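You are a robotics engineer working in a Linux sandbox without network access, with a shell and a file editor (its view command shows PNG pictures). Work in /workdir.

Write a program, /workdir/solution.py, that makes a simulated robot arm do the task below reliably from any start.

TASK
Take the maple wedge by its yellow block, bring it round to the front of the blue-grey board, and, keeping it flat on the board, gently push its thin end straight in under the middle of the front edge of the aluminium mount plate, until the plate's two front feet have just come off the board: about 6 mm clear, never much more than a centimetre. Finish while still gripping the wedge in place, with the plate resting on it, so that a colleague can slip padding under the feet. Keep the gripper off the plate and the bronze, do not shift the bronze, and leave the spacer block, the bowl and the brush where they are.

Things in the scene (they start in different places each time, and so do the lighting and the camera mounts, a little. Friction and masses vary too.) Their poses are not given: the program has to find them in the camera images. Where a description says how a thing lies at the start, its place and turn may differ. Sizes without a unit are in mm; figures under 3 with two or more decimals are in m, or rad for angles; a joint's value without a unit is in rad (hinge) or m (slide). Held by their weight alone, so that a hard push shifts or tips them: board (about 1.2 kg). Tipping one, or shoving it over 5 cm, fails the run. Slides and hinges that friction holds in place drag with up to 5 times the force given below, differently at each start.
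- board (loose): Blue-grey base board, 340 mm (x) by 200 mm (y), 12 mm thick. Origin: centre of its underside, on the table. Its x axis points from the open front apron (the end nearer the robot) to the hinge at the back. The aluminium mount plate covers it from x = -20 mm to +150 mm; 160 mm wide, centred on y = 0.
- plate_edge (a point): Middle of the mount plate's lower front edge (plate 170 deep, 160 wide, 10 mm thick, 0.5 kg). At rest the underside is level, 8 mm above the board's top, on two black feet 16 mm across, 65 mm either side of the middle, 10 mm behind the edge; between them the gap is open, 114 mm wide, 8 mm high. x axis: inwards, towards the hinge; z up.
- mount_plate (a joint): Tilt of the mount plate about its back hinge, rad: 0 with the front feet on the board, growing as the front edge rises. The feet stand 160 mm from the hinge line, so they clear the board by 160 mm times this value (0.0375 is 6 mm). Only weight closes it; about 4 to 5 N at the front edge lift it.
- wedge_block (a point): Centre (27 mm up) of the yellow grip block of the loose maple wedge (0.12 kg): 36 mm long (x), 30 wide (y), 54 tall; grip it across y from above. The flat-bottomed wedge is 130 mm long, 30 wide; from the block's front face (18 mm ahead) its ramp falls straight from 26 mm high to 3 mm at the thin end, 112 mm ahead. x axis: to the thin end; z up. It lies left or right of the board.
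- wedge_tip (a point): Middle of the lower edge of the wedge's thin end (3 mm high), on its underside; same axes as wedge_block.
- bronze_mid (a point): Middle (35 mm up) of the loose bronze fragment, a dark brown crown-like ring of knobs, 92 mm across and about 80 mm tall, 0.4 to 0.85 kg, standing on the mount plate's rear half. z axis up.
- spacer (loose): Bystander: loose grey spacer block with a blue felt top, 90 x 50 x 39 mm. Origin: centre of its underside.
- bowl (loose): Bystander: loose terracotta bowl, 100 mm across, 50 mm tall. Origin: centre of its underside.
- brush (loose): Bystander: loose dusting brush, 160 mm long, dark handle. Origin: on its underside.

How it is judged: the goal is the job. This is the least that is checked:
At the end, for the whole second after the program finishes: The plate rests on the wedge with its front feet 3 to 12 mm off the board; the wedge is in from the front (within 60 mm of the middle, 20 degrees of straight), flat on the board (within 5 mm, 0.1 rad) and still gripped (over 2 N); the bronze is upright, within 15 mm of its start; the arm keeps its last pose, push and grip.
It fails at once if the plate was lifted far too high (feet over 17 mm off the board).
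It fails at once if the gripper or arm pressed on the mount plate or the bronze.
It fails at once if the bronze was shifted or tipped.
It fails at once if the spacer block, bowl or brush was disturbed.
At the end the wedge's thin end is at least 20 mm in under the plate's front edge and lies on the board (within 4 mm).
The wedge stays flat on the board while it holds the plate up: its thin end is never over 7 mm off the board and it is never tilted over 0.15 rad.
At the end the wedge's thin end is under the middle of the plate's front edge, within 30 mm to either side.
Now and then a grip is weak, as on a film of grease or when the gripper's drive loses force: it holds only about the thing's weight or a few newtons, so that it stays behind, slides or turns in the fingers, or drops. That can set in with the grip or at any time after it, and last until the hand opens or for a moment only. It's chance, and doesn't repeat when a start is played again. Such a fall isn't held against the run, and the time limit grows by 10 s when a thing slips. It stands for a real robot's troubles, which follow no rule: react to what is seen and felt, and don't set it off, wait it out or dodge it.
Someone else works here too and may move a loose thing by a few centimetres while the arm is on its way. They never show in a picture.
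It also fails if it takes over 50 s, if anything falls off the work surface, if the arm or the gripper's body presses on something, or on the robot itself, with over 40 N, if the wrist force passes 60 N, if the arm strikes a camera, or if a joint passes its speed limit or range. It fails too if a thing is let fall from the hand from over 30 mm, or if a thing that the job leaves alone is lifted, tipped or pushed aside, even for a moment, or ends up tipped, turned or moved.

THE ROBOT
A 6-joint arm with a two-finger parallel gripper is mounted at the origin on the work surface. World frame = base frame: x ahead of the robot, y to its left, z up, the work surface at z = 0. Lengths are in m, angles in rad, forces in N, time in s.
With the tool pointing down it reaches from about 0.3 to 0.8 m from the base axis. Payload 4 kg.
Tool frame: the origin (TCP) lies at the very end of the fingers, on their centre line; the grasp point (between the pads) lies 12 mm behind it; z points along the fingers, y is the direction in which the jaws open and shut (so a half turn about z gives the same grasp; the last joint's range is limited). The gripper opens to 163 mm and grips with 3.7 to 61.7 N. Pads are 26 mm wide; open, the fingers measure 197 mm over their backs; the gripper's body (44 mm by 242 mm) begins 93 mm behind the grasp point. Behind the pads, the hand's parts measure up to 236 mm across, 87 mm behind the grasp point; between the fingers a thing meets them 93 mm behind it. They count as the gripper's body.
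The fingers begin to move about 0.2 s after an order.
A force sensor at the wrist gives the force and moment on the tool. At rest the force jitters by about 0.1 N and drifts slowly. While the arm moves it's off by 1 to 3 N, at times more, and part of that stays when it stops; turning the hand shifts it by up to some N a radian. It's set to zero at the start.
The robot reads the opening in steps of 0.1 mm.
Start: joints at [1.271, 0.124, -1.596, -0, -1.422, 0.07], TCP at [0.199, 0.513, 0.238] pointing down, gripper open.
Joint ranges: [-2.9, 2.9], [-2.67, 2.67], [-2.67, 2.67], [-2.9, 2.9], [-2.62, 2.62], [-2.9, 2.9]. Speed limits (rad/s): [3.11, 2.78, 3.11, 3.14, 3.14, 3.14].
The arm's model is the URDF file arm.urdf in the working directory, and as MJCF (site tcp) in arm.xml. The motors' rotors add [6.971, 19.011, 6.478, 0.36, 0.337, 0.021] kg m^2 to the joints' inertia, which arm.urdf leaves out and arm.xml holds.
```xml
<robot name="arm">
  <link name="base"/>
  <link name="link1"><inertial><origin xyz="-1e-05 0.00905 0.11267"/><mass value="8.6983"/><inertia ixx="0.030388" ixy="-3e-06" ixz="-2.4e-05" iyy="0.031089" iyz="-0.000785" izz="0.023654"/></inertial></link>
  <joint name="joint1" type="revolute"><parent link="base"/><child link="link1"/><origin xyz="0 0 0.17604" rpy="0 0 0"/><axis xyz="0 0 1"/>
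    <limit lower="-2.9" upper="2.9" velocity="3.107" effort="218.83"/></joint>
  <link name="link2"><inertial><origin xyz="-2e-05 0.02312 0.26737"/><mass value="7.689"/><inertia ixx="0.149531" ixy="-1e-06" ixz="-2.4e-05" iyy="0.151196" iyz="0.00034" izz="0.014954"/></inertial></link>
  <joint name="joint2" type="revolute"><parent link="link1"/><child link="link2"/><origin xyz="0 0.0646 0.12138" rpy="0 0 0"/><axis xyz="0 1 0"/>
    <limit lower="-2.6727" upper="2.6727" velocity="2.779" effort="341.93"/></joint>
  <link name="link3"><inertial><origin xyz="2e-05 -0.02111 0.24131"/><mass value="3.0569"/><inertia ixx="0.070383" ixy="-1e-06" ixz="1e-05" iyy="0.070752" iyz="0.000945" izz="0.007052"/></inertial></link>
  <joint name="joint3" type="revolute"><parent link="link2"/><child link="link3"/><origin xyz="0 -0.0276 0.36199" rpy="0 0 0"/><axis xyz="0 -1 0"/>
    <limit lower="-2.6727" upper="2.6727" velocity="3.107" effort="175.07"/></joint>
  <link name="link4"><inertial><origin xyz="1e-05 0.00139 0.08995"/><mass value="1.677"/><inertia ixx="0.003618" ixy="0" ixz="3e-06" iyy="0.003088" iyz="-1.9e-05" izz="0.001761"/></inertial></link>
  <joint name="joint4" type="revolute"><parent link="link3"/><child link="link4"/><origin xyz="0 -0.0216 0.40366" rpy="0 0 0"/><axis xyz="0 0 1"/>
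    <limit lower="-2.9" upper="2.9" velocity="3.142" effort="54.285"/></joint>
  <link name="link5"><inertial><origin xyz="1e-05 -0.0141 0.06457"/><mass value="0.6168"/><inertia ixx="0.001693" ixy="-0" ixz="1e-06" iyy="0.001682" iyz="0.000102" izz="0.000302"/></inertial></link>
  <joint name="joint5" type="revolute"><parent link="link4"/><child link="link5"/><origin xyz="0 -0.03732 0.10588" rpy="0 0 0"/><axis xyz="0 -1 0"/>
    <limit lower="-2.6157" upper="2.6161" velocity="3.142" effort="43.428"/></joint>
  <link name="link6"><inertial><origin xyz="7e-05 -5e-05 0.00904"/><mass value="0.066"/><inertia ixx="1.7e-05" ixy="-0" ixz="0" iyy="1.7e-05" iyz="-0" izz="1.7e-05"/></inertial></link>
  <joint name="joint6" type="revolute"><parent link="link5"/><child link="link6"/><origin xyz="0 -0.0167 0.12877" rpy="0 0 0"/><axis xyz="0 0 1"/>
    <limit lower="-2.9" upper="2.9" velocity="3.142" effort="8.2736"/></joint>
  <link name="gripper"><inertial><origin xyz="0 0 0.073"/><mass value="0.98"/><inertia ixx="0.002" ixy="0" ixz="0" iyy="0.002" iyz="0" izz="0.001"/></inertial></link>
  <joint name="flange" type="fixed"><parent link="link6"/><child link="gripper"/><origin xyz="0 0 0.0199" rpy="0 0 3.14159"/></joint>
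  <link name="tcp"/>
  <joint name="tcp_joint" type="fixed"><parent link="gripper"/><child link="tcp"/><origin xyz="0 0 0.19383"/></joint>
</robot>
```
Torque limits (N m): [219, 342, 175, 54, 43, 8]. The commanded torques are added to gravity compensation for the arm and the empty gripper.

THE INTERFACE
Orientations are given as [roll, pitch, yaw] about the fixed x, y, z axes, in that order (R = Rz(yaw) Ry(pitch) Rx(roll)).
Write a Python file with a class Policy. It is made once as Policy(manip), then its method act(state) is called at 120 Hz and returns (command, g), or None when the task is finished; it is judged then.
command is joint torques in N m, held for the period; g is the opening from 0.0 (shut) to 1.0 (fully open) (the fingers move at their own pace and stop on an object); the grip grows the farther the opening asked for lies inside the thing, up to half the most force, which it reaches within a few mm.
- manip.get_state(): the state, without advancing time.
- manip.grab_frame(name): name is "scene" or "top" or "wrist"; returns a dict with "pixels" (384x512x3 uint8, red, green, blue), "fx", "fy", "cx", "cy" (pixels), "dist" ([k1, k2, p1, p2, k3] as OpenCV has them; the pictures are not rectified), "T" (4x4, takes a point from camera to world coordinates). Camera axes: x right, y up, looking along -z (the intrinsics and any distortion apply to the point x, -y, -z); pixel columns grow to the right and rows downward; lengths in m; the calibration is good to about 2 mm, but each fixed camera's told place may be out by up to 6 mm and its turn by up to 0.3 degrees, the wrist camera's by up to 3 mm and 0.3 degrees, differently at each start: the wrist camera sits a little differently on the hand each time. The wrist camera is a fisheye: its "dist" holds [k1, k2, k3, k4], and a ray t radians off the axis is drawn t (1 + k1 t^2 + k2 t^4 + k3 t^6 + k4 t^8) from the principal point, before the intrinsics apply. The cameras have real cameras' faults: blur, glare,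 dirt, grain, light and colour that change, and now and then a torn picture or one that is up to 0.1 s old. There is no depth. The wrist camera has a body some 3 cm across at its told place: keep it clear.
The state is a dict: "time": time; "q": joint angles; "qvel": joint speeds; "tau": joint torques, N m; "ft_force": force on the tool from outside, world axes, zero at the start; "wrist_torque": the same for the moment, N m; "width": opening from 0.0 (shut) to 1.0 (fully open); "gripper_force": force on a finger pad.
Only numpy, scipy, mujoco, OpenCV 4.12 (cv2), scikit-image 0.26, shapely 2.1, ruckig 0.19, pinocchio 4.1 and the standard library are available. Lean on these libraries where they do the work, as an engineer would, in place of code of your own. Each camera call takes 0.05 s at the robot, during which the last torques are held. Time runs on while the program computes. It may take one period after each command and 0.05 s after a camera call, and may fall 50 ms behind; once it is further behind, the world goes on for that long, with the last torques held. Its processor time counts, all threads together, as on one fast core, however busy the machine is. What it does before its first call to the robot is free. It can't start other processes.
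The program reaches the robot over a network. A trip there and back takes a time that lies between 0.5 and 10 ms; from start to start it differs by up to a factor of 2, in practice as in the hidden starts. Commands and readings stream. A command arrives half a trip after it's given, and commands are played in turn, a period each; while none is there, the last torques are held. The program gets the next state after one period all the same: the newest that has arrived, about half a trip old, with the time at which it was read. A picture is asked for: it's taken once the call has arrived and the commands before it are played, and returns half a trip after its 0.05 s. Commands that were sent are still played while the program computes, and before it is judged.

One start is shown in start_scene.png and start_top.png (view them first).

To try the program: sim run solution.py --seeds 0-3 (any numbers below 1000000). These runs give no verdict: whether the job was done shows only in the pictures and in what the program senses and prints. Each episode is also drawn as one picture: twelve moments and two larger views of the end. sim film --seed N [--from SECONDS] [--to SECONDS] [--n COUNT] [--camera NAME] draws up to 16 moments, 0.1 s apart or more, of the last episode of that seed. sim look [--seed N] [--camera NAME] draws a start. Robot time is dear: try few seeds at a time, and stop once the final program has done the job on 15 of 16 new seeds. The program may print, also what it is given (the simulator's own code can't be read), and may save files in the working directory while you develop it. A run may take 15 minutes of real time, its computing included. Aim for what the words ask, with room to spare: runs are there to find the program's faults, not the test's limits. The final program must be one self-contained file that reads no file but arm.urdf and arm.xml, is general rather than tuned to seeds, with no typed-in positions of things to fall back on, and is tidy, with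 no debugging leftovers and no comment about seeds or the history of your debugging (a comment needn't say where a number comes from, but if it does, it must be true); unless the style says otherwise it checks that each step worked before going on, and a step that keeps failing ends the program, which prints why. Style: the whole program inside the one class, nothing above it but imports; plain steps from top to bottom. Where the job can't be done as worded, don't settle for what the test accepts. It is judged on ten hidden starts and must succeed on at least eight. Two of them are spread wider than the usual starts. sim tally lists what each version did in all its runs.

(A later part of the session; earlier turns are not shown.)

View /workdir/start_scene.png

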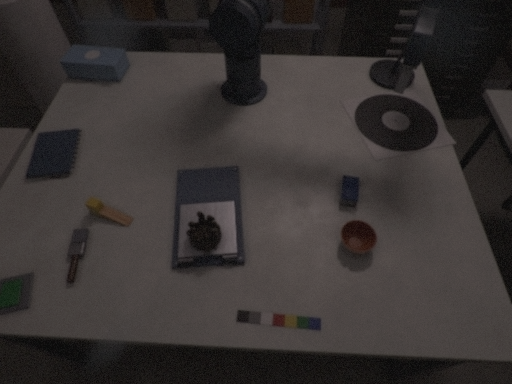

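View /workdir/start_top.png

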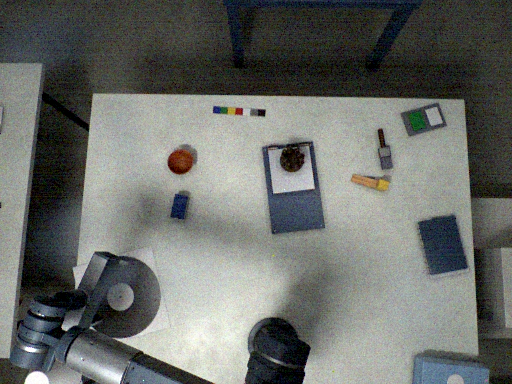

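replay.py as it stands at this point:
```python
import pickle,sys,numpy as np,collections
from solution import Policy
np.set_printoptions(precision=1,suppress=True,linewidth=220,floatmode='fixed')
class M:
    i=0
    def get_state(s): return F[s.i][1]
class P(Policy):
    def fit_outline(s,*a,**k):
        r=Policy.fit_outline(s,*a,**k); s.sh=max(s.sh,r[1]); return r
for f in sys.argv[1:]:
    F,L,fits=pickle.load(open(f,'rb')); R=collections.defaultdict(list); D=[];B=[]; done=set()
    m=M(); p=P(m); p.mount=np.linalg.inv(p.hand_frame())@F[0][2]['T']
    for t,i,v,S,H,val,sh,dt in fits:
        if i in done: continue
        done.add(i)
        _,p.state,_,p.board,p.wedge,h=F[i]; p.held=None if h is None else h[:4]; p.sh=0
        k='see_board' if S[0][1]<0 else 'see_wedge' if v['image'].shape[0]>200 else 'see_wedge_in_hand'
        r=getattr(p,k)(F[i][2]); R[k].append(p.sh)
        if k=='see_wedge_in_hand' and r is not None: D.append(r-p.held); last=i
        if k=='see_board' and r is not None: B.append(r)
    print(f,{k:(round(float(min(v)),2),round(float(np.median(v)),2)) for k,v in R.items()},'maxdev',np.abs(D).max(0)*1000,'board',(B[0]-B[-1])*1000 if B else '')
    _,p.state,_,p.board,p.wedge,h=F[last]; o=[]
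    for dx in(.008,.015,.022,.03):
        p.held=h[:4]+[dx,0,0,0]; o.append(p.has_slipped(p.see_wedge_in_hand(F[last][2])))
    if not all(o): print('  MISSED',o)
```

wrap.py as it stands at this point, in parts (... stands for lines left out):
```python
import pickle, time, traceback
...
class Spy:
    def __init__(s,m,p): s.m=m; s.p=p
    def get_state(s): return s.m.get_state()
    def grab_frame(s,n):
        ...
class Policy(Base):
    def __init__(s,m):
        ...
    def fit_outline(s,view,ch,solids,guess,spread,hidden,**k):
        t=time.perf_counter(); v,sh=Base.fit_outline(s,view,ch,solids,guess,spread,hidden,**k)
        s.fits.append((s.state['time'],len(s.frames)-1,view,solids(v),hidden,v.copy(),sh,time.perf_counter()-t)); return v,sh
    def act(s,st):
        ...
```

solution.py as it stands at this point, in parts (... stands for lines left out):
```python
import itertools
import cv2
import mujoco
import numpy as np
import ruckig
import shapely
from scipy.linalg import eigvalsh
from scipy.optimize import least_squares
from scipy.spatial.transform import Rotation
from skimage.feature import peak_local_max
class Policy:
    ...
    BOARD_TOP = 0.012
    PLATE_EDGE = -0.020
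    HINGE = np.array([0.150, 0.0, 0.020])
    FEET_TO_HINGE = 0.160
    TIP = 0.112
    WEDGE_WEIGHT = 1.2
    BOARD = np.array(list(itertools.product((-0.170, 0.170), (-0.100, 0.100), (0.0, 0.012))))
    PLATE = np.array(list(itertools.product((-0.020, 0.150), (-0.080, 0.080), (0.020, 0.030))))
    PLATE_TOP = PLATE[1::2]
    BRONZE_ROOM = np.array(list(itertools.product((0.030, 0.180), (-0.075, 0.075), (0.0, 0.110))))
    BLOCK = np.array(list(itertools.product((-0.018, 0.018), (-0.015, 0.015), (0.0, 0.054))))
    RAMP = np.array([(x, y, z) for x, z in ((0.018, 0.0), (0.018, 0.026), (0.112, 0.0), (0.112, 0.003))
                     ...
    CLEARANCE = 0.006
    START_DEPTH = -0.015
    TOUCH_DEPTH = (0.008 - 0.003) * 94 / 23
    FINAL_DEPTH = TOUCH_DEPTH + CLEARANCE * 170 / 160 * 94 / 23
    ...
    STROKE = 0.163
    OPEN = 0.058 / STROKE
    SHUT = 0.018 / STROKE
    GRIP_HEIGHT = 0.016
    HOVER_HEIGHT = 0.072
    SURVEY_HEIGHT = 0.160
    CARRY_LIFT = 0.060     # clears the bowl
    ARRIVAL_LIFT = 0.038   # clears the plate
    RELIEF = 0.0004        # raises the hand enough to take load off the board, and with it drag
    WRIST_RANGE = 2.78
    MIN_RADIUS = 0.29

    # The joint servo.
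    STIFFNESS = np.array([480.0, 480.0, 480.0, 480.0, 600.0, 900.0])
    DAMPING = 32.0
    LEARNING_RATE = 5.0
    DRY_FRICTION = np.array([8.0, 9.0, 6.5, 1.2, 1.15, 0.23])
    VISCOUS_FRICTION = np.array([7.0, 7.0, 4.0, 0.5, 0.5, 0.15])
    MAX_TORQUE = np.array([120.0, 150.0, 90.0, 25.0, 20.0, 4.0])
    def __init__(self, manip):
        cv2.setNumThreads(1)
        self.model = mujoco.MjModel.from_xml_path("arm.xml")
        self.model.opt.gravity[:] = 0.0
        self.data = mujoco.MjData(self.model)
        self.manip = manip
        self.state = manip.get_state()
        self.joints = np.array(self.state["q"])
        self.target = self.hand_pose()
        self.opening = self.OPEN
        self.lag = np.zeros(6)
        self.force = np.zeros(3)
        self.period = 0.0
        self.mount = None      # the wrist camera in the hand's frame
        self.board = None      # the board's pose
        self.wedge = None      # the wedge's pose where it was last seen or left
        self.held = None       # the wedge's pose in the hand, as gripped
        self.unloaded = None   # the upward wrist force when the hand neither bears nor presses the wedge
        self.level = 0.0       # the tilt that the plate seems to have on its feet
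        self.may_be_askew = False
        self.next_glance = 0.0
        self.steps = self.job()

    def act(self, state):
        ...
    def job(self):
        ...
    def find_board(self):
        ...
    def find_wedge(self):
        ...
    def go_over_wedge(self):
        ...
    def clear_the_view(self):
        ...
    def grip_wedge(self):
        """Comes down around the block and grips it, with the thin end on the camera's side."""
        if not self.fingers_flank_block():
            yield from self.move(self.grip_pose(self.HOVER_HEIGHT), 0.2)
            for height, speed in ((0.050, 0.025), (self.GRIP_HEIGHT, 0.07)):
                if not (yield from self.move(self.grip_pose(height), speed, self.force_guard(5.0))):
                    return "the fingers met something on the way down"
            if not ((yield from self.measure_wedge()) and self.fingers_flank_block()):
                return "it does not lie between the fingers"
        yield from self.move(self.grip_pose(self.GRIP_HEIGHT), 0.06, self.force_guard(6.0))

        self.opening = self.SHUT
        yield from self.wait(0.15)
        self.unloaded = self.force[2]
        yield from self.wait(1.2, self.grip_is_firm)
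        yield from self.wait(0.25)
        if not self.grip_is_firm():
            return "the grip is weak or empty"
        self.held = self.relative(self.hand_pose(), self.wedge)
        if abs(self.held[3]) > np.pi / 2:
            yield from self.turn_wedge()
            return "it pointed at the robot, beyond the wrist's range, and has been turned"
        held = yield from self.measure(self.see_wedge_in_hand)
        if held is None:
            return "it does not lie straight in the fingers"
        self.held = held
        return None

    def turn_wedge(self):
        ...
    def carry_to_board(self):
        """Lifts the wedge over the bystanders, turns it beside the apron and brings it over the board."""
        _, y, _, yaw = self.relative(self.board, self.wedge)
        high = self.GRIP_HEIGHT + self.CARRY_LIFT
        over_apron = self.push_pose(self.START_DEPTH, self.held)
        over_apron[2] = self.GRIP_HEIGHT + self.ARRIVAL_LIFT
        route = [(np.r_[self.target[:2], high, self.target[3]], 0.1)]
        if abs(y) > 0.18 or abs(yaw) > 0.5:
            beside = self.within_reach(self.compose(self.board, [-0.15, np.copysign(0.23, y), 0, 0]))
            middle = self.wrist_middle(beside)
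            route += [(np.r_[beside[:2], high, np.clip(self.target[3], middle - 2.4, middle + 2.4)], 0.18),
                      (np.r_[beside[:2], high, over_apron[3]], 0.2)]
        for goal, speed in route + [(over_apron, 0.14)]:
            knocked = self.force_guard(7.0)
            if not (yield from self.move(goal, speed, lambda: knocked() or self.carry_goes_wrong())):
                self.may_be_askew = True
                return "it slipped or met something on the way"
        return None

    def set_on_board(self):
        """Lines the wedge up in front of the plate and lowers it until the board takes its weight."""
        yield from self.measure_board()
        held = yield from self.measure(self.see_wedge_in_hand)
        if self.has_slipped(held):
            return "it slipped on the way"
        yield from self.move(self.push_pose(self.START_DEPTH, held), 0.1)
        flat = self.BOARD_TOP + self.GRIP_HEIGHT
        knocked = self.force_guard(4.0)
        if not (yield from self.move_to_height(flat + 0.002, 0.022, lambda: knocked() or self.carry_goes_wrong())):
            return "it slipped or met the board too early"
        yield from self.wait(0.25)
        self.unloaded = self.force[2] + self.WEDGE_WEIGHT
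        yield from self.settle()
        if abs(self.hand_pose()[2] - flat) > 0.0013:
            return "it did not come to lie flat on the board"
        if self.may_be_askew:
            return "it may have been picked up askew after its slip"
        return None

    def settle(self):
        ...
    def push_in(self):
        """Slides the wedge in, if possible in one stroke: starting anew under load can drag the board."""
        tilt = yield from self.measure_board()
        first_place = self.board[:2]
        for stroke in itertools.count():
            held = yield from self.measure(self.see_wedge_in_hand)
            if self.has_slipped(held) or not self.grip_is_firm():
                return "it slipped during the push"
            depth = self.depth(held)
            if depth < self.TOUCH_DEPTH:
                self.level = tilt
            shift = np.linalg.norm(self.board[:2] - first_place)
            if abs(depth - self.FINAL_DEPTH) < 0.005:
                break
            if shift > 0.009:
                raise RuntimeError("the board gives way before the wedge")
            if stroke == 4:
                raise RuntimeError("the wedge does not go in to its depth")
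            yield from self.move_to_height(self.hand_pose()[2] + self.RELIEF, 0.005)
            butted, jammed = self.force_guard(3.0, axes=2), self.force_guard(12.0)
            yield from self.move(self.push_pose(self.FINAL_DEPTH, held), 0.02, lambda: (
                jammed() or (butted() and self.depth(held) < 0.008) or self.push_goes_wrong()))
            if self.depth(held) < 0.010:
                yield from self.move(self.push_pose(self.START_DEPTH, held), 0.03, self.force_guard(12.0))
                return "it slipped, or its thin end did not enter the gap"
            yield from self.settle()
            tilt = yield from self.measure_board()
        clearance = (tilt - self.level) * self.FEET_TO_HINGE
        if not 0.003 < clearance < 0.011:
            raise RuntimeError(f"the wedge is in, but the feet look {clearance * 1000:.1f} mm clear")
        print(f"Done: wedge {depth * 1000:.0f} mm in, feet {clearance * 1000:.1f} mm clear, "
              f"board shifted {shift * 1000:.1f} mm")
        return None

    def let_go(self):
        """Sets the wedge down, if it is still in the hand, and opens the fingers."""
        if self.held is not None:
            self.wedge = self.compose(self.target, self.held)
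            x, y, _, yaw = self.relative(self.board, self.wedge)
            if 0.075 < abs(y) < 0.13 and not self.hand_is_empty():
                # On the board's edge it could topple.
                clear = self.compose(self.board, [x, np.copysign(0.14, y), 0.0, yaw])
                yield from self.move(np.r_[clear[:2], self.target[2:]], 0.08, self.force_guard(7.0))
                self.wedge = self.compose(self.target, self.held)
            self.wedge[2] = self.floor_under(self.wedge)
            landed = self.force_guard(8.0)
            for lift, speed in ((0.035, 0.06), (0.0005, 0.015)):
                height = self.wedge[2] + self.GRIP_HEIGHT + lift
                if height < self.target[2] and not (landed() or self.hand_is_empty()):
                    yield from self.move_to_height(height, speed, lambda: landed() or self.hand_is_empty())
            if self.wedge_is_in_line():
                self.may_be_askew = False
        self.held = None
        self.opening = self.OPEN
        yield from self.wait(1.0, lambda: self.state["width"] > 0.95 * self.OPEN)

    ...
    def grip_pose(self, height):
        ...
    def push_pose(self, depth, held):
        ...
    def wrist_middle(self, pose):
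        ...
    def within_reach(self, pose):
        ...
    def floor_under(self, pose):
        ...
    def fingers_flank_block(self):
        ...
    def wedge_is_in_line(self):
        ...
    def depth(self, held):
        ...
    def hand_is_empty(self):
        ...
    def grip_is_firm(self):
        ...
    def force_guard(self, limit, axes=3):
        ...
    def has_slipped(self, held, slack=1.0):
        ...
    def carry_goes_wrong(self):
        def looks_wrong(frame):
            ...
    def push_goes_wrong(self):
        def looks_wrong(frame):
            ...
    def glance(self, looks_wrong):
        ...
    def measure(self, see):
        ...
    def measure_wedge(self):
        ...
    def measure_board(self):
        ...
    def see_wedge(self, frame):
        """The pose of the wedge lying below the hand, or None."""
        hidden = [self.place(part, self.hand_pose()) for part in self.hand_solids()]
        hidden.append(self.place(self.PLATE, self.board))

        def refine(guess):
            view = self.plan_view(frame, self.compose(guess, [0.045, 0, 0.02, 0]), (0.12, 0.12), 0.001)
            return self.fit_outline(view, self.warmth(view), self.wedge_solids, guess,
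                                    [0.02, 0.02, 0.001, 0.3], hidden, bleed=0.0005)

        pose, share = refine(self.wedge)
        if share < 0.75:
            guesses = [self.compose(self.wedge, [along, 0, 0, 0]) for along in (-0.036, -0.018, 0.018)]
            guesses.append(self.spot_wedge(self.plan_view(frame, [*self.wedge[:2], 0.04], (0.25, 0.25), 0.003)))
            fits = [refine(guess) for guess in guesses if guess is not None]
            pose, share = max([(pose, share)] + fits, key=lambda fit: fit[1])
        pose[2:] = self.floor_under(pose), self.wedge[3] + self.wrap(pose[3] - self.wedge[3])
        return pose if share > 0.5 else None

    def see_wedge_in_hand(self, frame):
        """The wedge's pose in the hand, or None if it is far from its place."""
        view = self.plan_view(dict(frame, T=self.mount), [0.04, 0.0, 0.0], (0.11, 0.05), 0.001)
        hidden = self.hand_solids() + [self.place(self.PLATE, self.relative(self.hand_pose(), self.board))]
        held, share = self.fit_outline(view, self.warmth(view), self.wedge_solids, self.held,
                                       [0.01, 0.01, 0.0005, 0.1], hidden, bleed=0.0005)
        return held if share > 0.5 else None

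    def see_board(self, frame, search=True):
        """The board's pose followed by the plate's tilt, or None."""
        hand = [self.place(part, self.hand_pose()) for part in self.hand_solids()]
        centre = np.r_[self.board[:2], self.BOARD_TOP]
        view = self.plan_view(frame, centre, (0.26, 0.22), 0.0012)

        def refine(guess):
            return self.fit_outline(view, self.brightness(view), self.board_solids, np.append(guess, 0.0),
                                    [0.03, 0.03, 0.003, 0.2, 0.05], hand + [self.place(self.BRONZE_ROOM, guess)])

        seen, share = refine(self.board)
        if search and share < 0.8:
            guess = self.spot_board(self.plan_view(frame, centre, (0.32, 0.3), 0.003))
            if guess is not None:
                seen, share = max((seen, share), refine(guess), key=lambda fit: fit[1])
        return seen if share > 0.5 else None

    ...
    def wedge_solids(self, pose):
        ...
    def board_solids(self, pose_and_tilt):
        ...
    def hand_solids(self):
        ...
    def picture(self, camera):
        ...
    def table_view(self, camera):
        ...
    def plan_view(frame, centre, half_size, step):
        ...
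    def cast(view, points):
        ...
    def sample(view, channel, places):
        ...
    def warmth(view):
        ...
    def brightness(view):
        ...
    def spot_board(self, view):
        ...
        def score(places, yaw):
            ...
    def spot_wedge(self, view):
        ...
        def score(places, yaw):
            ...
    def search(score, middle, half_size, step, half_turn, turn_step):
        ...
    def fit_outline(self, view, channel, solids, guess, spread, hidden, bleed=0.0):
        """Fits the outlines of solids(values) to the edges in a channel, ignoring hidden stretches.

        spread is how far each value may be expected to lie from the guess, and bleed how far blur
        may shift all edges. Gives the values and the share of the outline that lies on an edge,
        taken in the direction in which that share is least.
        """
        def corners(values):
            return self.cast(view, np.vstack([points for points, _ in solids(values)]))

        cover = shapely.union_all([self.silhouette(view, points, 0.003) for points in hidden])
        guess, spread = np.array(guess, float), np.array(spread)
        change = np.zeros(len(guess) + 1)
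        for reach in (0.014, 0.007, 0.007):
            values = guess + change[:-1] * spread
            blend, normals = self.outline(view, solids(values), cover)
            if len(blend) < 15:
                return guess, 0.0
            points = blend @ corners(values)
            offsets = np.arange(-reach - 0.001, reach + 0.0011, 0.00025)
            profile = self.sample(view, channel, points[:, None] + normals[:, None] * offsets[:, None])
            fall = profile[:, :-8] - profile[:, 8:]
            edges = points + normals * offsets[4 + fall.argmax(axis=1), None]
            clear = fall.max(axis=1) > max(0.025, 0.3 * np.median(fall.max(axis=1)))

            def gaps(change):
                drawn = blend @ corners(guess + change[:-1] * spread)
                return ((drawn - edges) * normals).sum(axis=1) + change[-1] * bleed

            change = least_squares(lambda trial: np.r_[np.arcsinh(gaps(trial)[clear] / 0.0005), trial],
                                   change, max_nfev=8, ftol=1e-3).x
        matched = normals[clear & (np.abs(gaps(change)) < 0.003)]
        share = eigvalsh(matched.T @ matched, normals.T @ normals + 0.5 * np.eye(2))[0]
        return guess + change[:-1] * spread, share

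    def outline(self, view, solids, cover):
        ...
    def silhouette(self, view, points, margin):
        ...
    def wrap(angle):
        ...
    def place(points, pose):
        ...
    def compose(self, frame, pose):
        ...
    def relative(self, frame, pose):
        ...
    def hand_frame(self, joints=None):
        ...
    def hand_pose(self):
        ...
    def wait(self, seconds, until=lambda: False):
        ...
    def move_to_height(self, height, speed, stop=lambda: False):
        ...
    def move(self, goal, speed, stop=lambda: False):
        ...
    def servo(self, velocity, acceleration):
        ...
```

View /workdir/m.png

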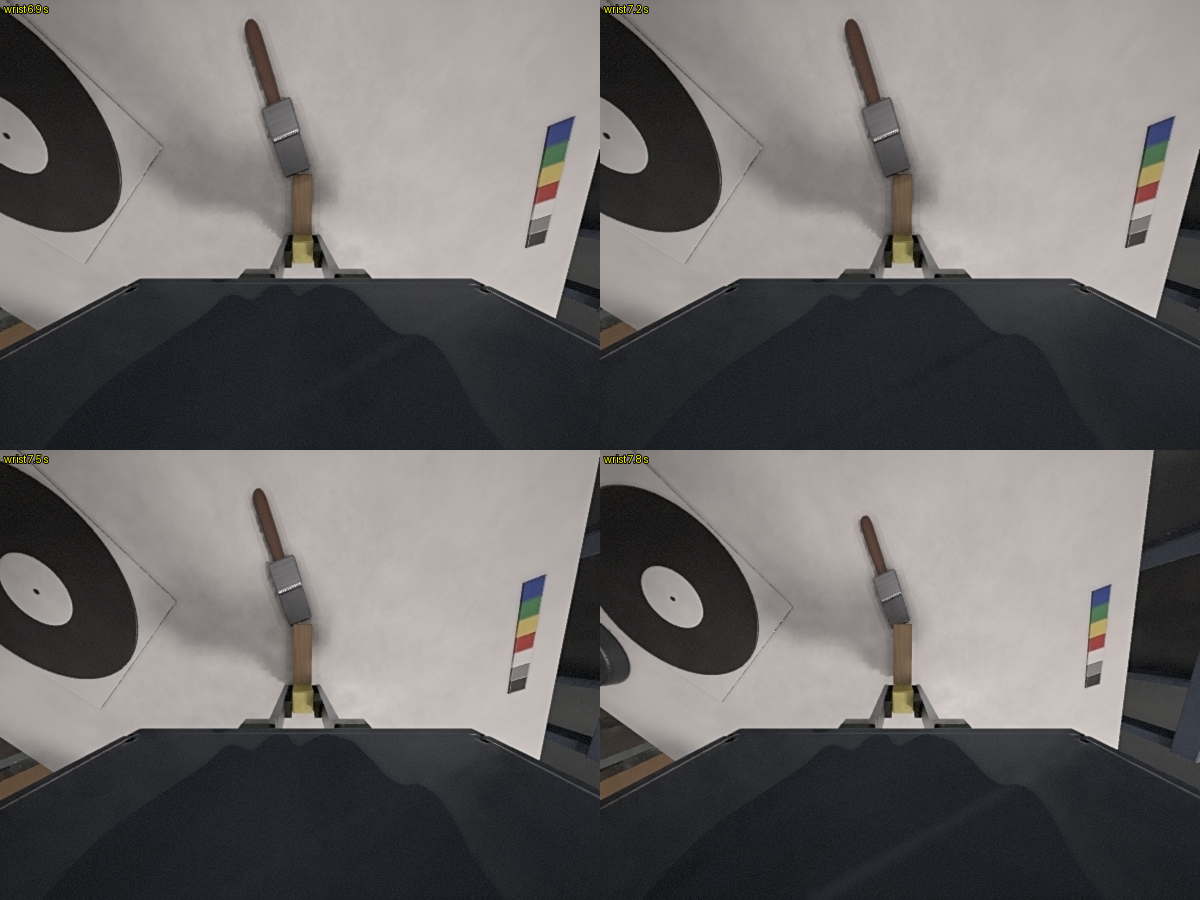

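```bash
cd /workdir; python - <<'E'
s=open('solution.py').read()
def rep(a,b):
    global s
    assert s.count(a)==1,a
    s=s.replace(a,b)
def between(a,b,new):
    global s
    i=s.index(a); j=s.index(b,i); s=s[:i]+new+s[j:]
rep('''        held = yield from self.measure(self.see_wedge_in_hand)
        if held is None:
            return "it does not lie straight in the fingers"
        self.held = held
''','''        first = self.seeming_height is None
        if not first:
            self.held[2] = self.seeming_height
        held = yield from self.measure(lambda frame: self.see_wedge_in_hand(frame, learn_height=first))
        if held is None:
            return "it does not lie straight in the fingers"
        self.held = held
        if first:
            self.seeming_height = held[2]
''')
rep("        self.may_be_askew = False\n        self.next","        self.seeming_height = None  # of the gripped wedge; takes up the error in the camera's height\n        self.may_be_askew = False\n        self.next")
between("    def see_wedge_in_hand","    def see_board",'''    def see_wedge_in_hand(self, frame, learn_height=False):
        """The wedge's pose in the hand, or None if it is far from its place.

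        Glare can wash out the block's rear edge, so one end is enough, and the sides alone once
        the plate hides the thin end.
        """
        view = self.plan_view(dict(frame, T=self.mount), [0.04, 0.0, 0.0], (0.11, 0.05), 0.001)
        plate = self.place(self.PLATE, self.relative(self.hand_pose(), self.board))
        held, ends, sides = self.fit_outline(view, self.warmth(view), self.wedge_solids, self.held,
                                             [0.01, 0.01, 0.002 if learn_height else 0.0005, 0.1],
                                             self.hand_solids() + [plate], bleed=0.0005)
        tip = self.cast(view, self.place(np.array([self.TIP, 0.0, 0.0]), self.held))
        tip_hidden = shapely.contains_xy(self.silhouette(view, plate, 0.005), *tip)
        return held if sides > 0.6 and (ends > 0.3 or tip_hidden) else None

    def see_thing_at_tip(self, frame):
        """Whether something darker than the table lies just ahead of the gripped wedge's thin end."""
        tip = self.compose(self.held, [self.TIP, 0, 0, 0])
        green = self.plan_view(dict(frame, T=self.mount), tip, (0.06, 0.06), 0.001)["image"][..., 1]
        beyond, close_by = green[:, 64:], green[35:85, 64:80]
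        return np.mean(close_by < 0.7 * np.percentile(beyond, 70)) > 0.15

''')
rep('''        route = [(np.r_[self.target[:2], high, self.target[3]], 0.1)]
''','''        if self.see_thing_at_tip(self.picture("wrist")):
            # The thin end may lie under a rim or bristles, and would lift them.
            yield from self.move(self.compose(self.target, [-0.015, 0, 0.001, 0]), 0.04, self.force_guard(5.0))
        route = [(np.r_[self.target[:2], high, self.target[3]], 0.1)]
''')
rep("0.3], hidden, bleed=0.0005)","0.3], hidden, bleed=0.0005)[:2]")
rep("hand + [self.place(self.BRONZE_ROOM, guess)])","hidden)[:2]")
rep('''            return self.fit_outline(view, self.brightness''','''            hidden = hand + [self.place(self.BRONZE_ROOM, guess)]
            return self.fit_outline(view, self.brightness''')
rep("return pose if share > 0.5 else None","return pose if share > 0.38 else None")
rep("0.3 * np.median","0.15 * np.median")
rep("return guess, 0.0\n","return guess, 0.0, 0.0\n")
rep('''        share = eigvalsh(matched.T @ matched, normals.T @ normals + 0.5 * np.eye(2))[0]
        return guess + change[:-1] * spread, share''','''        least, most = eigvalsh(matched.T @ matched, normals.T @ normals + 0.5 * np.eye(2))
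        return guess + change[:-1] * spread, least, most''')
rep("taken in the direction in which that share is least.","first in the direction in which that share is least, then in that in which it is most.")
rep('''        if not 0.003 < clearance < 0.011:
''','''        if clearance < 0.0035:
            return "the plate has risen too little"
        if clearance > 0.011:
''')
open('solution.py','w').write(s)
s=open('wrap.py').read()
rep("v,sh=Base","v,sh,mo=Base"); rep("return v,sh","return v,sh,mo")
open('wrap.py','w').write(s)
E
cat > replay.py <<'E'
import pickle,sys,numpy as np
from solution import Policy
np.set_printoptions(precision=1,suppress=True,linewidth=220,floatmode='fixed')
class M:
    def get_state(s): return F[0][1]
class P(Policy):
    def fit_outline(s,*a,**k):
        r=Policy.fit_outline(s,*a,**k); s.sh=r[1:]; return r
for f in sys.argv[1:]:
    F,L,fits=pickle.load(open(f,'rb'))
    p=P(M()); p.mount=np.linalg.inv(p.hand_frame())@F[0][2]['T']; D=[];S=[];ref=None;z=None;crowd=None
    for n,p.state,fr,p.board,p.wedge,h in F:
        if h is None: ref=None; continue
        if ref is None:
            p.held=h[:4].copy(); p.held[2]=-.016 if z is None else z
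            ref=p.see_wedge_in_hand(fr,z is None); p.held=ref
            if z is None: z=ref[2]; crowd=p.see_thing_at_tip(fr)
        r=p.see_wedge_in_hand(fr); S.append(p.sh); D.append(r-ref if r is not None else np.full(4,.099)); last=(p.state,fr,p.board,ref)
    if D:
        p.state,fr,p.board,ref=last; o=[]
        for dx in(.008,.012,.02): p.held=ref+[dx,0,0,0]; o.append(p.has_slipped(p.see_wedge_in_hand(fr)))
        print(f,'z %.1f'%(z*1e3),'crowd',crowd,'min share',np.min(S,0)*100,'maxdev',np.abs(D).max(0)*1000,o)
E
python replay.py d/run*.pkl
```

```text
d/run_16433141.pkl z -18.6 crowd False min share [41.9 99.0] maxdev [ 4.4  1.1  2.7 11.6] [True, True, True]
d/run_16461290.pkl z -19.9 crowd False min share [92.7 97.6] maxdev [1.3 1.0 1.8 8.9] [True, True, True]
d/run_16541624.pkl z -20.7 crowd False min share [87.0 98.3] maxdev [ 1.0  1.0  0.8 22.2] [True, True, True]
d/run_17662377.pkl z -23.3 crowd False min share [97.6 99.1] maxdev [0.2 0.0 0.3 0.6] [True, True, True]
d/run_17704119.pkl z -18.8 crowd False min share [53.7 92.4] maxdev [1.2 0.6 1.7 5.7] [True, True, True]
d/run_88241603.pkl z -19.2 crowd False min share [92.7 97.6] maxdev [ 1.6  0.8  1.4 10.7] [True, True, True]
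d/run_88421356.pkl z -19.0 crowd False min share [95.2 98.2] maxdev [ 2.0  1.5  1.4 16.7] [True, True, True]
d/run_88538908.pkl z -21.7 crowd False min share [95.2 98.1] maxdev [ 0.9  1.4  1.3 21.5] [True, True, True]
d/run_88540051.pkl z -20.5 crowd False min share [95.2 98.2] maxdev [ 1.0  1.5  1.4 18.9] [True, True, True]
d/run_88540751.pkl z -19.3 crowd False min share [95.2 98.1] maxdev [ 1.6  1.9  1.4 14.3] [True, True, True]
d/run_88541445.pkl z -17.3 crowd False min share [95.2 98.0] maxdev [ 1.6  1.2  1.1 15.8] [True, True, True]
d/run_88781520.pkl z -16.9 crowd False min share [82.9 98.2] maxdev [ 2.0  1.1  2.0 23.5] [True, True, True]
d/run_88781664.pkl z -17.6 crowd False min share [79.1 98.3] maxdev [ 1.7  1.8  1.7 22.2] [True, True, True]
d/run_88787916.pkl z -19.7 crowd False min share [95.7 98.3] maxdev [ 1.1  1.6  1.9 16.1] [True, True, True]
d/run_88793738.pkl z -16.6 crowd False min share [95.2 98.3] maxdev [ 1.4  0.9  1.0 11.8] [True, True, True]
```

```bash
cd /workdir; sim run solution.py --seeds 102,113,115; sim tally | tail -n 1
```

```text
seed 102: ran (23.42 s, 0.16 s of it while the program computed)
  peaks (forces smoothed over 0.04 s; joint_speed as a share of its limit): {'wrist_N': 5.97, 'joint_speed': 0.58}; upsets: ['wedge was moved 26 mm at 1.3 s']
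  printed:
    Done: wedge 48 mm in, feet 5.9 mm clear, board shifted 0.3 mm
seed 113: ran (24.05 s, 0.14 s of it while the program computed)
  peaks (forces smoothed over 0.04 s; joint_speed as a share of its limit): {'wrist_N': 6.5, 'joint_speed': 0.57}
  printed:
    Done: wedge 45 mm in, feet 4.4 mm clear, board shifted 0.9 mm
seed 115: ran (23.06 s, 0.12 s of it while the program computed)
  peaks (forces smoothed over 0.04 s; joint_speed as a share of its limit): {'wrist_N': 5.14, 'joint_speed': 0.58}
  printed:
    Done: wedge 44 mm in, feet 5.3 mm clear, board shifted 0.2 mm
seed 102 drawn, picture: /workdir/pics/film_40_102.png
seed 113 drawn, picture: /workdir/pics/film_40_113.png
seed 115 drawn, picture: /workdir/pics/film_40_115.png
3 run
version 15, solution.py as it stands: 3 runs, on seeds 102,113,115; peak wrist force 6 N, highest fall 0 mm, largest shift of a thing to be left alone 4 mm
```

```bash
cd /workdir; python - <<'E'
s=open('solution.py').read()
def rep(a,b):
    global s
    assert s.count(a)==1,a
    s=s.replace(a,b)
rep("self.push_pose(self.FINAL_DEPTH, held)","self.push_pose(self.FINAL_DEPTH + self.GIVE, held)")
rep("    WRIST_RANGE =","    GIVE = 0.0015          # how far the wrist yields to the push\n    WRIST_RANGE =")
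open('solution.py','w').write(s)
E
sed -n '38,118p;/def see_wedge(self/,$p' solution.py; awk 'length>120' solution.py; grep -n "DBG\|dbg\|seed" solution.py
```

```bash
cd /workdir; sim run solution.py --seeds 200-203 | grep -v drawn; sim run solution.py --seeds 204-207 | grep -v drawn; sim tally | tail -n 1
```

```text
    # gap is 8 mm high, and the edge rises 170/160 as far as the feet.
    CLEARANCE = 0.006
    START_DEPTH = -0.015
    TOUCH_DEPTH = (0.008 - 0.003) * 94 / 23
    FINAL_DEPTH = TOUCH_DEPTH + CLEARANCE * 170 / 160 * 94 / 23

    # The hand.
    STROKE = 0.163
    OPEN = 0.058 / STROKE
    SHUT = 0.018 / STROKE
    GRIP_HEIGHT = 0.016
    HOVER_HEIGHT = 0.072
    SURVEY_HEIGHT = 0.160
    CARRY_LIFT = 0.060     # clears the bowl
    ARRIVAL_LIFT = 0.038   # clears the plate
    RELIEF = 0.0004        # raises the hand enough to take load off the board, and with it drag
    GIVE = 0.0015          # how far the wrist yields to the push
    WRIST_RANGE = 2.78
    MIN_RADIUS = 0.29

    # The joint servo.
    STIFFNESS = np.array([480.0, 480.0, 480.0, 480.0, 600.0, 900.0])
    DAMPING = 32.0
    LEARNING_RATE = 5.0
    DRY_FRICTION = np.array([8.0, 9.0, 6.5, 1.2, 1.15, 0.23])
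    VISCOUS_FRICTION = np.array([7.0, 7.0, 4.0, 0.5, 0.5, 0.15])
    MAX_TORQUE = np.array([120.0, 150.0, 90.0, 25.0, 20.0, 4.0])

    def __init__(self, manip):
        cv2.setNumThreads(1)
        self.model = mujoco.MjModel.from_xml_path("arm.xml")
        self.model.opt.gravity[:] = 0.0
        self.data = mujoco.MjData(self.model)
        self.manip = manip
        self.state = manip.get_state()
        self.joints = np.array(self.state["q"])
        self.target = self.hand_pose()
        self.opening = self.OPEN
        self.lag = np.zeros(6)
        self.force = np.zeros(3)
        self.period = 0.0
        self.mount = None      # the wrist camera in the hand's frame
        self.board = None      # the board's pose
        self.wedge = None      # the wedge's pose where it was last seen or left
        self.held = None       # the wedge's pose in the hand, as gripped
        self.unloaded = None   # the upward wrist force when the hand neither bears nor presses the wedge
        self.level = 0.0       # the tilt that the plate seems to have on its feet
        self.seeming_height = None  # of the gripped wedge; takes up the error in the camera's height
        self.may_be_askew = False
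        self.next_glance = 0.0
        self.steps = self.job()

    def act(self, state):
        self.period = min(state["time"] - self.state["time"], 0.02)
        self.state = state
        self.force += 0.4 * (np.asarray(state["ft_force"]) - self.force)
        try:
            return next(self.steps, None)
        except RuntimeError as reason:
            print(f"Stopped: {reason}")
            return None

    # ------------------------------------------------------------------ the job

    def job(self):
        yield from self.wait(0.05)
        self.mount = np.linalg.inv(self.hand_frame()) @ self.picture("wrist")["T"]
        yield from self.find_board()
        yield from self.find_wedge()
        trouble = None
        for _ in range(6):
            if trouble:
                print(f"Taking the wedge anew: {trouble}")
                yield from self.let_go()
            yield from self.go_over_wedge()
            trouble = yield from self.grip_wedge()
            if not trouble and not self.wedge_is_in_line():
                trouble = (yield from self.carry_to_board()) or (yield from self.set_on_board())
            if not trouble:
                trouble = yield from self.push_in()
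            if not trouble:
    def see_wedge(self, frame):
        """The pose of the wedge lying below the hand, or None."""
        hidden = [self.place(part, self.hand_pose()) for part in self.hand_solids()]
        hidden.append(self.place(self.PLATE, self.board))

        def refine(guess):
            view = self.plan_view(frame, self.compose(guess, [0.045, 0, 0.02, 0]), (0.12, 0.12), 0.001)
            return self.fit_outline(view, self.warmth(view), self.wedge_solids, guess,
                                    [0.02, 0.02, 0.001, 0.3], hidden, bleed=0.0005)[:2]

        pose, share = refine(self.wedge)
        if share < 0.75:
            guesses = [self.compose(self.wedge, [along, 0, 0, 0]) for along in (-0.036, -0.018, 0.018)]
            guesses.append(self.spot_wedge(self.plan_view(frame, [*self.wedge[:2], 0.04], (0.25, 0.25), 0.003)))
            fits = [refine(guess) for guess in guesses if guess is not None]
            pose, share = max([(pose, share)] + fits, key=lambda fit: fit[1])
        pose[2:] = self.floor_under(pose), self.wedge[3] + self.wrap(pose[3] - self.wedge[3])
        return pose if share > 0.38 else None

    def see_wedge_in_hand(self, frame, learn_height=False):
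        """The wedge's pose in the hand, or None if it is far from its place.

        Glare can wash out the block's rear edge, so one end is enough, and the sides alone once
        the plate hides the thin end.
        """
        view = self.plan_view(dict(frame, T=self.mount), [0.04, 0.0, 0.0], (0.11, 0.05), 0.001)
        plate = self.place(self.PLATE, self.relative(self.hand_pose(), self.board))
        held, ends, sides = self.fit_outline(view, self.warmth(view), self.wedge_solids, self.held,
                                             [0.01, 0.01, 0.002 if learn_height else 0.0005, 0.1],
                                             self.hand_solids() + [plate], bleed=0.0005)
        tip = self.cast(view, self.place(np.array([self.TIP, 0.0, 0.0]), self.held))
        tip_hidden = shapely.contains_xy(self.silhouette(view, plate, 0.005), *tip)
        return held if sides > 0.6 and (ends > 0.3 or tip_hidden) else None

    def see_thing_at_tip(self, frame):
        """Whether something darker than the table lies just ahead of the gripped wedge's thin end."""
        tip = self.compose(self.held, [self.TIP, 0, 0, 0])
        green = self.plan_view(dict(frame, T=self.mount), tip, (0.06, 0.06), 0.001)["image"][..., 1]
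        beyond, close_by = green[:, 64:], green[35:85, 64:80]
        return np.mean(close_by < 0.7 * np.percentile(beyond, 70)) > 0.15

    def see_board(self, frame, search=True):
        """The board's pose followed by the plate's tilt, or None."""
        hand = [self.place(part, self.hand_pose()) for part in self.hand_solids()]
        centre = np.r_[self.board[:2], self.BOARD_TOP]
        view = self.plan_view(frame, centre, (0.26, 0.22), 0.0012)

        def refine(guess):
            hidden = hand + [self.place(self.BRONZE_ROOM, guess)]
            return self.fit_outline(view, self.brightness(view), self.board_solids, np.append(guess, 0.0),
                                    [0.03, 0.03, 0.003, 0.2, 0.05], hidden)[:2]

        seen, share = refine(self.board)
        if search and share < 0.8:
            guess = self.spot_board(self.plan_view(frame, centre, (0.32, 0.3), 0.003))
            if guess is not None:
                seen, share = max((seen, share), refine(guess), key=lambda fit: fit[1])
        return seen if share > 0.5 else None

    # ------------------------------------------------------------------ shapes

    def wedge_solids(self, pose):
        """Convex parts, each with 1 if it stands out above its surroundings and -1 if below."""
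        return [(self.place(self.BLOCK, pose), 1), (self.place(self.RAMP, pose), 1)]

    def board_solids(self, pose_and_tilt):
        pose, tilt = pose_and_tilt[:4], pose_and_tilt[4]
        plate = self.place(self.PLATE_TOP - self.HINGE, [*self.HINGE, 0.0, tilt])
        return [(self.place(self.BOARD, pose), -1), (self.place(plate, pose), 1)]

    def hand_solids(self):
        """The gripper's body and fingers in the hand's frame."""
        inner = self.state["width"] * self.STROKE / 2
        finger = np.array([(x, y, z) for z, thickness in ((0.0, 0.018), (0.1, 0.03))
                           for x in (-0.015, 0.015) for y in (inner, inner + thickness)])
        body = np.array(list(itertools.product((-0.1, 0.022), (-0.125, 0.125), (0.105, 0.14))))
        return [body, finger, finger * [1, -1, 1]]

    # ------------------------------------------------------------------ pictures

    def picture(self, camera):
        frame = self.manip.grab_frame(camera)
        self.state = self.manip.get_state()
        return frame

    def table_view(self, camera):
        """A plan view of the part of the table that lies in front of the robot."""
        return self.plan_view(self.picture(camera), [0.53, 0.0, 0.02], (0.42, 0.72), 0.003)

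    @staticmethod
    def plan_view(frame, centre, half_size, step):
        """The picture cast on the level plane through the centre; columns along x, rows along y."""
        centre, eye = np.asarray(centre[:3], float), frame["T"][:3, 3]
        corner = centre - [*half_size, 0.0]
        to_camera = np.diag([1.0, -1.0, -1.0]) @ frame["T"][:3, :3].T
        rays = to_camera @ np.column_stack([[step, 0, 0], [0, step, 0], corner - eye])
        lens = np.array([[frame["fx"], 0, frame["cx"]], [0, frame["fy"], frame["cy"]], [0, 0, 1]])
        size = tuple(int(2 * half / step) for half in half_size)
        optics = cv2.fisheye if len(frame["dist"]) == 4 else cv2
        maps = optics.initUndistortRectifyMap(lens, np.asarray(frame["dist"], float), np.linalg.inv(rays),
                                              np.eye(3), size, cv2.CV_32FC1)
        pixels = cv2.GaussianBlur(frame["pixels"].astype(np.float32), (0, 0), 0.7)
        image = cv2.remap(pixels, *maps, cv2.INTER_LINEAR, borderMode=cv2.BORDER_REPLICATE)
        return {"image": image, "eye": eye, "corner": corner, "step": step}

    @staticmethod
    def cast(view, points):
        """Where points appear in a plan view, in metres from its corner."""
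        eye, corner = view["eye"], view["corner"]
        scale = (eye[2] - corner[2]) / (eye[2] - points[..., 2:])
        return eye[:2] + (points[..., :2] - eye[:2]) * scale - corner[:2]

    @staticmethod
    def sample(view, channel, places):
        return cv2.remap(channel, (places / view["step"]).astype(np.float32), None, cv2.INTER_LINEAR,
                         borderMode=cv2.BORDER_REPLICATE)

    @staticmethod
    def warmth(view):
        """High on maple and yellow, low on grey and blue, in light and shade alike."""
        red, green, blue = cv2.split(view["image"])
        return (2 * red + green - 3 * blue) / (red + green + blue + 20)

    @staticmethod
    def brightness(view):
        """The red channel, in which the board is darkest, freed of the exposure."""
        red = view["image"][..., 0]
        return np.sqrt(red / np.float32(np.percentile(red[::4, ::4], 85) + 1))

    def spot_board(self, view):
        """Searches a plan view for the edges of the dark board with the light plate on it."""
        light = np.log(view["image"][..., 0] + 8)
        slope = np.dstack([cv2.Sobel(light, cv2.CV_32F, 1, 0), cv2.Sobel(light, cv2.CV_32F, 0, 1)]) / 8
        slope = cv2.GaussianBlur(slope, (0, 0), 1.0)
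        slope /= np.linalg.norm(slope, axis=2, keepdims=True) + 0.03
        half = np.array(light.shape[::-1]) * view["step"] / 2
        edges = [(x, side * 0.1, 0.012, 0, side) for x in np.linspace(-0.16, 0.16, 6) for side in (-1, 1)]
        edges += [(x, side * 0.08, 0.03, 0, -side) for x in (-0.01, 0.03) for side in (-1, 1)]
        edges += [(x, y, z, towards, 0) for y in np.linspace(-0.07, 0.07, 4)
                  for x, z, towards in ((-0.17, 0.012, -1), (-0.02, 0.03, 1), (0.17, 0.012, 1))]
        edges = np.array(edges)

        def score(places, yaw):
            points = self.place(edges[:, :3], [0, 0, 0, yaw]) + places[:, None]
            lighter = self.place(edges[:, [3, 4, 2]], [0, 0, 0, yaw])[:, :2]
            return np.einsum("pek,ek->p", self.sample(view, slope, self.cast(view, points)), lighter) / len(edges)

        middle = np.r_[view["corner"][:2] + half, 0.0, 0.0]
        pose, _ = self.search(score, middle, half - 0.17, 0.012, 0.9, 0.075)
        pose, best = self.search(score, pose, (0.015, 0.015), 0.003, 0.08, 0.02)
        return pose if best > 0.35 else None

    def spot_wedge(self, view):
        """Searches a plan view for a yellow patch with a narrow maple strip leading from it."""
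        red, green, blue = cv2.split(view["image"])
        yellow = (3 * green - 2.5 * blue - 0.5 * red) / (red + green + blue + 20)
        yellow = cv2.GaussianBlur(yellow, (0, 0), 3) - cv2.blur(yellow, (35, 35))
        warm = cv2.GaussianBlur(self.warmth(view), (0, 0), 2)
        spine = np.array([(0.0, 0, 0.04), (0.04, 0, 0.018), (0.06, 0, 0.014), (0.08, 0, 0.01), (0.1, 0, 0.005)])
        probes = np.vstack([spine, spine + [0, 0.04, 0], spine - [0, 0.04, 0], [(-0.05, 0, 0.04), (0.135, 0, 0)]])

        def score(places, yaw):
            points = self.cast(view, self.place(probes, [0, 0, 0, yaw]) + places[:, None])
            values = self.sample(view, warm, points)
            along = values[:, :5] - np.maximum(values[:, 5:10], values[:, 10:15])
            ends = values[:, [0, 4]] - values[:, 15:]
            block = self.sample(view, yellow, points[:, :1])
            evidence = np.hstack([along, ends, block, block, block])
            return np.exp(np.log(np.maximum(evidence, 0.002)).mean(axis=1))

        found = []
        for row, column in peak_local_max(yellow, min_distance=8, threshold_abs=0.04, num_peaks=4):
            guess = np.r_[view["corner"][:2] + np.array([column, row]) * view["step"], 0.0, 0.0]
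            guess[2] = self.floor_under(guess)
            if 0.25 < np.hypot(*guess[:2]) < 0.85:
                pose, _ = self.search(score, guess, (0.016, 0.016), 0.008, np.pi, 0.13)
                found.append(self.search(score, pose, (0.009, 0.009), 0.003, 0.12, 0.03))
        pose, best = max(found, key=lambda hit: hit[1], default=(None, 0.0))
        return pose if best > 0.08 else None

    @staticmethod
    def search(score, middle, half_size, step, half_turn, turn_step):
        """The best pose, and its score, on a grid around a pose."""
        xs, ys = (np.arange(-half, half + step / 2, step) for half in half_size)
        places = np.stack(np.meshgrid(xs, ys, [0.0]), axis=-1).reshape(-1, 3) + middle[:3]
        yaws = middle[3] + np.arange(-half_turn, half_turn + turn_step / 2, turn_step)
        scores = np.array([score(places, yaw) for yaw in yaws])
        turn, place = np.unravel_index(scores.argmax(), scores.shape)
        return np.append(places[place], yaws[turn]), scores.max()

    def fit_outline(self, view, channel, solids, guess, spread, hidden, bleed=0.0):
        """Fits the outlines of solids(values) to the edges in a channel, ignoring hidden stretches.

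        spread is how far each value may be expected to lie from the guess, and bleed how far blur
        may shift all edges. Gives the values and the share of the outline that lies on an edge,
        first in the direction in which that share is least, then in that in which it is most.
        """
        def corners(values):
            return self.cast(view, np.vstack([points for points, _ in solids(values)]))

        cover = shapely.union_all([self.silhouette(view, points, 0.003) for points in hidden])
        guess, spread = np.array(guess, float), np.array(spread)
        change = np.zeros(len(guess) + 1)
        for reach in (0.014, 0.007, 0.007):
            values = guess + change[:-1] * spread
            blend, normals = self.outline(view, solids(values), cover)
            if len(blend) < 15:
                return guess, 0.0, 0.0
            points = blend @ corners(values)
            offsets = np.arange(-reach - 0.001, reach + 0.0011, 0.00025)
            profile = self.sample(view, channel, points[:, None] + normals[:, None] * offsets[:, None])
            fall = profile[:, :-8] - profile[:, 8:]
            edges = points + normals * offsets[4 + fall.argmax(axis=1), None]
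            clear = fall.max(axis=1) > max(0.025, 0.15 * np.median(fall.max(axis=1)))

            def gaps(change):
                drawn = blend @ corners(guess + change[:-1] * spread)
                return ((drawn - edges) * normals).sum(axis=1) + change[-1] * bleed

            change = least_squares(lambda trial: np.r_[np.arcsinh(gaps(trial)[clear] / 0.0005), trial],
                                   change, max_nfev=8, ftol=1e-3).x
        matched = normals[clear & (np.abs(gaps(change)) < 0.003)]
        least, most = eigvalsh(matched.T @ matched, normals.T @ normals + 0.5 * np.eye(2))
        return guess + change[:-1] * spread, least, most

    def outline(self, view, solids, cover):
        """Visible outline points, as blends of the solids' corners, and their downhill normals."""
        corners = self.cast(view, np.vstack([points for points, _ in solids]))
        pick = np.eye(len(corners))
        blends, normals = [], []
        for index, (points, sign) in enumerate(solids):
            ring = cv2.convexHull(self.cast(view, points).astype(np.float32), returnPoints=False).ravel()
            ring = ring + sum(len(earlier) for earlier, _ in solids[:index])
            sides = corners[np.roll(ring, -1)] - corners[ring]
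            lengths = np.linalg.norm(sides, axis=1)
            ends = np.cumsum(lengths)
            along = np.arange(0.001, ends[-1], max(0.003, ends[-1] / 150))
            side = np.searchsorted(ends, along)
            left = ((ends[side] - along) / lengths[side])[:, None]
            blend = left * pick[ring[side]] + (1 - left) * pick[np.roll(ring, -1)[side]]
            alike = [self.silhouette(view, other, 0.001) for other, other_sign in solids
                     if other is not points and other_sign == sign]
            shown = ~shapely.contains_xy(shapely.union_all([cover] + alike), blend @ corners)
            blends.append(blend[shown])
            normals.append((sign * sides[side, ::-1] * [1, -1] / lengths[side, None])[shown])
        return np.vstack(blends), np.vstack(normals)

    def silhouette(self, view, points, margin):
        return shapely.multipoints(self.cast(view, points)).convex_hull.buffer(margin, quad_segs=1)

    # ------------------------------------------------------------------ poses

    @staticmethod
    def wrap(angle):
        return (angle + np.pi) % (2 * np.pi) - np.pi

    @staticmethod
    def place(points, pose):
        """Points given in a pose's frame, in its parent's frame. A fifth value is a pitch."""
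        turn = cv2.Rodrigues(np.array([0.0, 0.0, pose[3]]))[0]
        if len(pose) > 4:
            turn = turn @ cv2.Rodrigues(np.array([0.0, pose[4], 0.0]))[0]
        return points @ turn.T + pose[:3]

    def compose(self, frame, pose):
        return np.append(self.place(np.asarray(pose[:3]), frame), frame[3] + pose[3])

    def relative(self, frame, pose):
        return np.append(self.place(pose[:3] - frame[:3], [0, 0, 0, -frame[3]]), self.wrap(pose[3] - frame[3]))

    def hand_frame(self, joints=None):
        self.data.qpos[:] = self.state["q"] if joints is None else joints
        mujoco.mj_kinematics(self.model, self.data)
        frame = np.eye(4)
        frame[:3, :3] = self.data.site("tcp").xmat.reshape(3, 3) * [1, -1, -1]
        frame[:3, 3] = self.data.site("tcp").xpos
        return frame

    def hand_pose(self):
        frame = self.hand_frame()
        return np.append(frame[:3, 3], np.arctan2(frame[1, 0], frame[0, 0]))

    # ------------------------------------------------------------------ motion

    def wait(self, seconds, until=lambda: False):
        end = self.state["time"] + seconds
        while self.state["time"] < end and not until():
            yield self.servo(np.zeros(4), np.zeros(4))

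    def move_to_height(self, height, speed, stop=lambda: False):
        return (yield from self.move(np.r_[self.target[:2], height, self.target[3]], speed, stop))

    def move(self, goal, speed, stop=lambda: False):
        """Moves the hand in a straight line. Brakes and gives False if stop() comes true."""
        start, way = self.target.copy(), np.asarray(goal) - self.target
        turn_rate = min(speed / self.TIP, 1.3 if np.linalg.norm(way[:2]) > 0.08 else 2.0)
        length = max(np.linalg.norm(way[:3]), abs(way[3]) * speed / turn_rate, 1e-6)
        way = way / length
        planner, plan, path = ruckig.Ruckig(1), ruckig.InputParameter(1), ruckig.Trajectory(1)
        plan.target_position = [length]
        acceleration = max(3.5 * speed, 0.15)
        plan.max_velocity, plan.max_acceleration, plan.max_jerk = [speed], [acceleration], [8 * acceleration]
        planner.calculate(plan, path)
        began, elapsed, arrived = self.state["time"], 0.0, True
        while elapsed < path.duration:
            elapsed = min(self.state["time"] - began, path.duration)
            gone, rate, push = path.at_time(elapsed)
            self.target = start + way * gone[0]
            yield self.servo(way * rate[0], way * push[0])
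            if arrived and stop():
                now = path.at_time(min(self.state["time"] - began, path.duration))
                plan.current_position, plan.current_velocity, plan.current_acceleration = now
                plan.control_interface = ruckig.ControlInterface.Velocity
                plan.max_acceleration, plan.max_jerk = [2.0], [60.0]
                planner.calculate(plan, path)
                began, elapsed, arrived = self.state["time"], 0.0, False
        return arrived

    def servo(self, velocity, acceleration):
        """The command that makes the hand follow the target pose."""
        wanted = self.place(np.eye(3), [0, 0, 0, self.target[3]]).T
        jacobian = np.zeros((6, 6))
        for _ in range(2):
            frame = self.hand_frame(self.joints)
            mujoco.mj_comPos(self.model, self.data)
            mujoco.mj_jacSite(self.model, self.data, jacobian[:3], jacobian[3:], self.model.site("tcp").id)
            turn = Rotation.from_matrix(wanted @ frame[:3, :3].T).as_rotvec()
            inverse = np.linalg.solve(jacobian.T @ jacobian + 1e-5 * np.eye(6), jacobian.T)
            self.joints = self.joints + inverse @ np.r_[self.target[:3] - frame[:3, 3], turn]
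        low, high = self.model.jnt_range.T
        self.joints = np.clip(self.joints, low + 0.03, high - 0.03)
        speeds, pushes = (inverse[:, [0, 1, 2, 5]] @ motion for motion in (velocity, acceleration))

        # The lag stands for the friction that the nominal values miss; it is learnt while moving.
        error, sense = self.joints - self.state["q"], np.tanh(speeds / 0.002)
        self.lag = np.clip(self.lag + self.LEARNING_RATE * self.period * error * sense, -0.02, 0.02)
        self.data.qpos[:], self.data.qvel[:] = self.state["q"], speeds
        self.data.qacc[:] = (pushes + self.STIFFNESS * (error + self.lag * sense)
                             + self.DAMPING * (speeds - self.state["qvel"]))
        mujoco.mj_inverse(self.model, self.data)
        friction = self.DRY_FRICTION * sense + self.VISCOUS_FRICTION * speeds
        return np.clip(self.data.qfrc_inverse + friction, -self.MAX_TORQUE, self.MAX_TORQUE), self.opening
```

```text
seed 200: ran (24.26 s, 0.16 s of it while the program computed)
  peaks (forces smoothed over 0.04 s; joint_speed as a share of its limit): {'wrist_N': 5.15, 'joint_speed': 0.58}
  printed:
    Done: wedge 47 mm in, feet 6.4 mm clear, board shifted 0.5 mm
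seed 201: ran (26.07 s, 0.31 s of it while the program computed)
  peaks (forces smoothed over 0.04 s; joint_speed as a share of its limit): {'wrist_N': 20.51, 'joint_speed': 0.57}
  printed:
    Taking the wedge anew: it slipped or met the board too early
    Done: wedge 46 mm in, feet 5.8 mm clear, board shifted 0.4 mm
seed 202: ran (25.05 s, 0.22 s of it while the program computed)
  peaks (forces smoothed over 0.04 s; joint_speed as a share of its limit): {'wrist_N': 5.92, 'joint_speed': 0.57}
  printed:
    Done: wedge 48 mm in, feet 6.3 mm clear, board shifted 0.6 mm
seed 203: ran (32.42 s, 0.17 s of it while the program computed)
  peaks (forces smoothed over 0.04 s; joint_speed as a share of its limit): {'wrist_N': 5.55, 'joint_speed': 0.64}; upsets: ['wedge was moved 23 mm at 1.7 s']
  printed:
    Taking the wedge anew: it pointed at the robot, beyond the wrist's range, and has been turned
    Done: wedge 45 mm in, feet 5.7 mm clear, board shifted 0.6 mm
4 run
seed 204: ran (33.31 s, 0.1 s of it while the program computed)
  peaks (forces smoothed over 0.04 s; joint_speed as a share of its limit): {'wrist_N': 16.07, 'joint_speed': 0.3}
  printed:
    Taking the wedge anew: it slipped or met something on the way
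    Taking the wedge anew: it may have been picked up askew after its slip
    Taking the wedge anew: it slipped during the push
    Done: wedge 48 mm in, feet 6.1 mm clear, board shifted 0.2 mm
seed 205: ran (31.96 s, 0.2 s of it while the program computed)
  peaks (forces smoothed over 0.04 s; joint_speed as a share of its limit): {'wrist_N': 6.59, 'joint_speed': 0.64}; upsets: ['wedge was moved 21 mm at 1.1 s']
  printed:
    Taking the wedge anew: it pointed at the robot, beyond the wrist's range, and has been turned
    Done: wedge 44 mm in, feet 5.6 mm clear, board shifted 0.3 mm
seed 206: ran (24.72 s, 0.23 s of it while the program computed)
  peaks (forces smoothed over 0.04 s; joint_speed as a share of its limit): {'wrist_N': 5.81, 'joint_speed': 0.59}; upsets: ['wedge was moved 22 mm at 1.7 s']
  printed:
    Done: wedge 47 mm in, feet 5.9 mm clear, board shifted 1.2 mm
seed 207: ran (41.83 s, 0.45 s of it while the program computed)
  peaks (forces smoothed over 0.04 s; joint_speed as a share of its limit): {'wrist_N': 8.41, 'joint_speed': 0.64}; upsets: ['wedge was moved 16 mm at 0.9 s']
  printed:
    Taking the wedge anew: it pointed at the robot, beyond the wrist's range, and has been turned
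    Taking the wedge anew: the grip is weak or empty
    Taking the wedge anew: it did not come to lie flat on the board
    Taking the wedge anew: it slipped during the push
    Done: wedge 48 mm in, feet 6.3 mm clear, board shifted 0.1 mm
4 run
version 16, solution.py as it stands: 8 runs, on seeds 200-207; peak wrist force 20 N, highest fall 0 mm, largest shift of a thing to be left alone 10 mm
```

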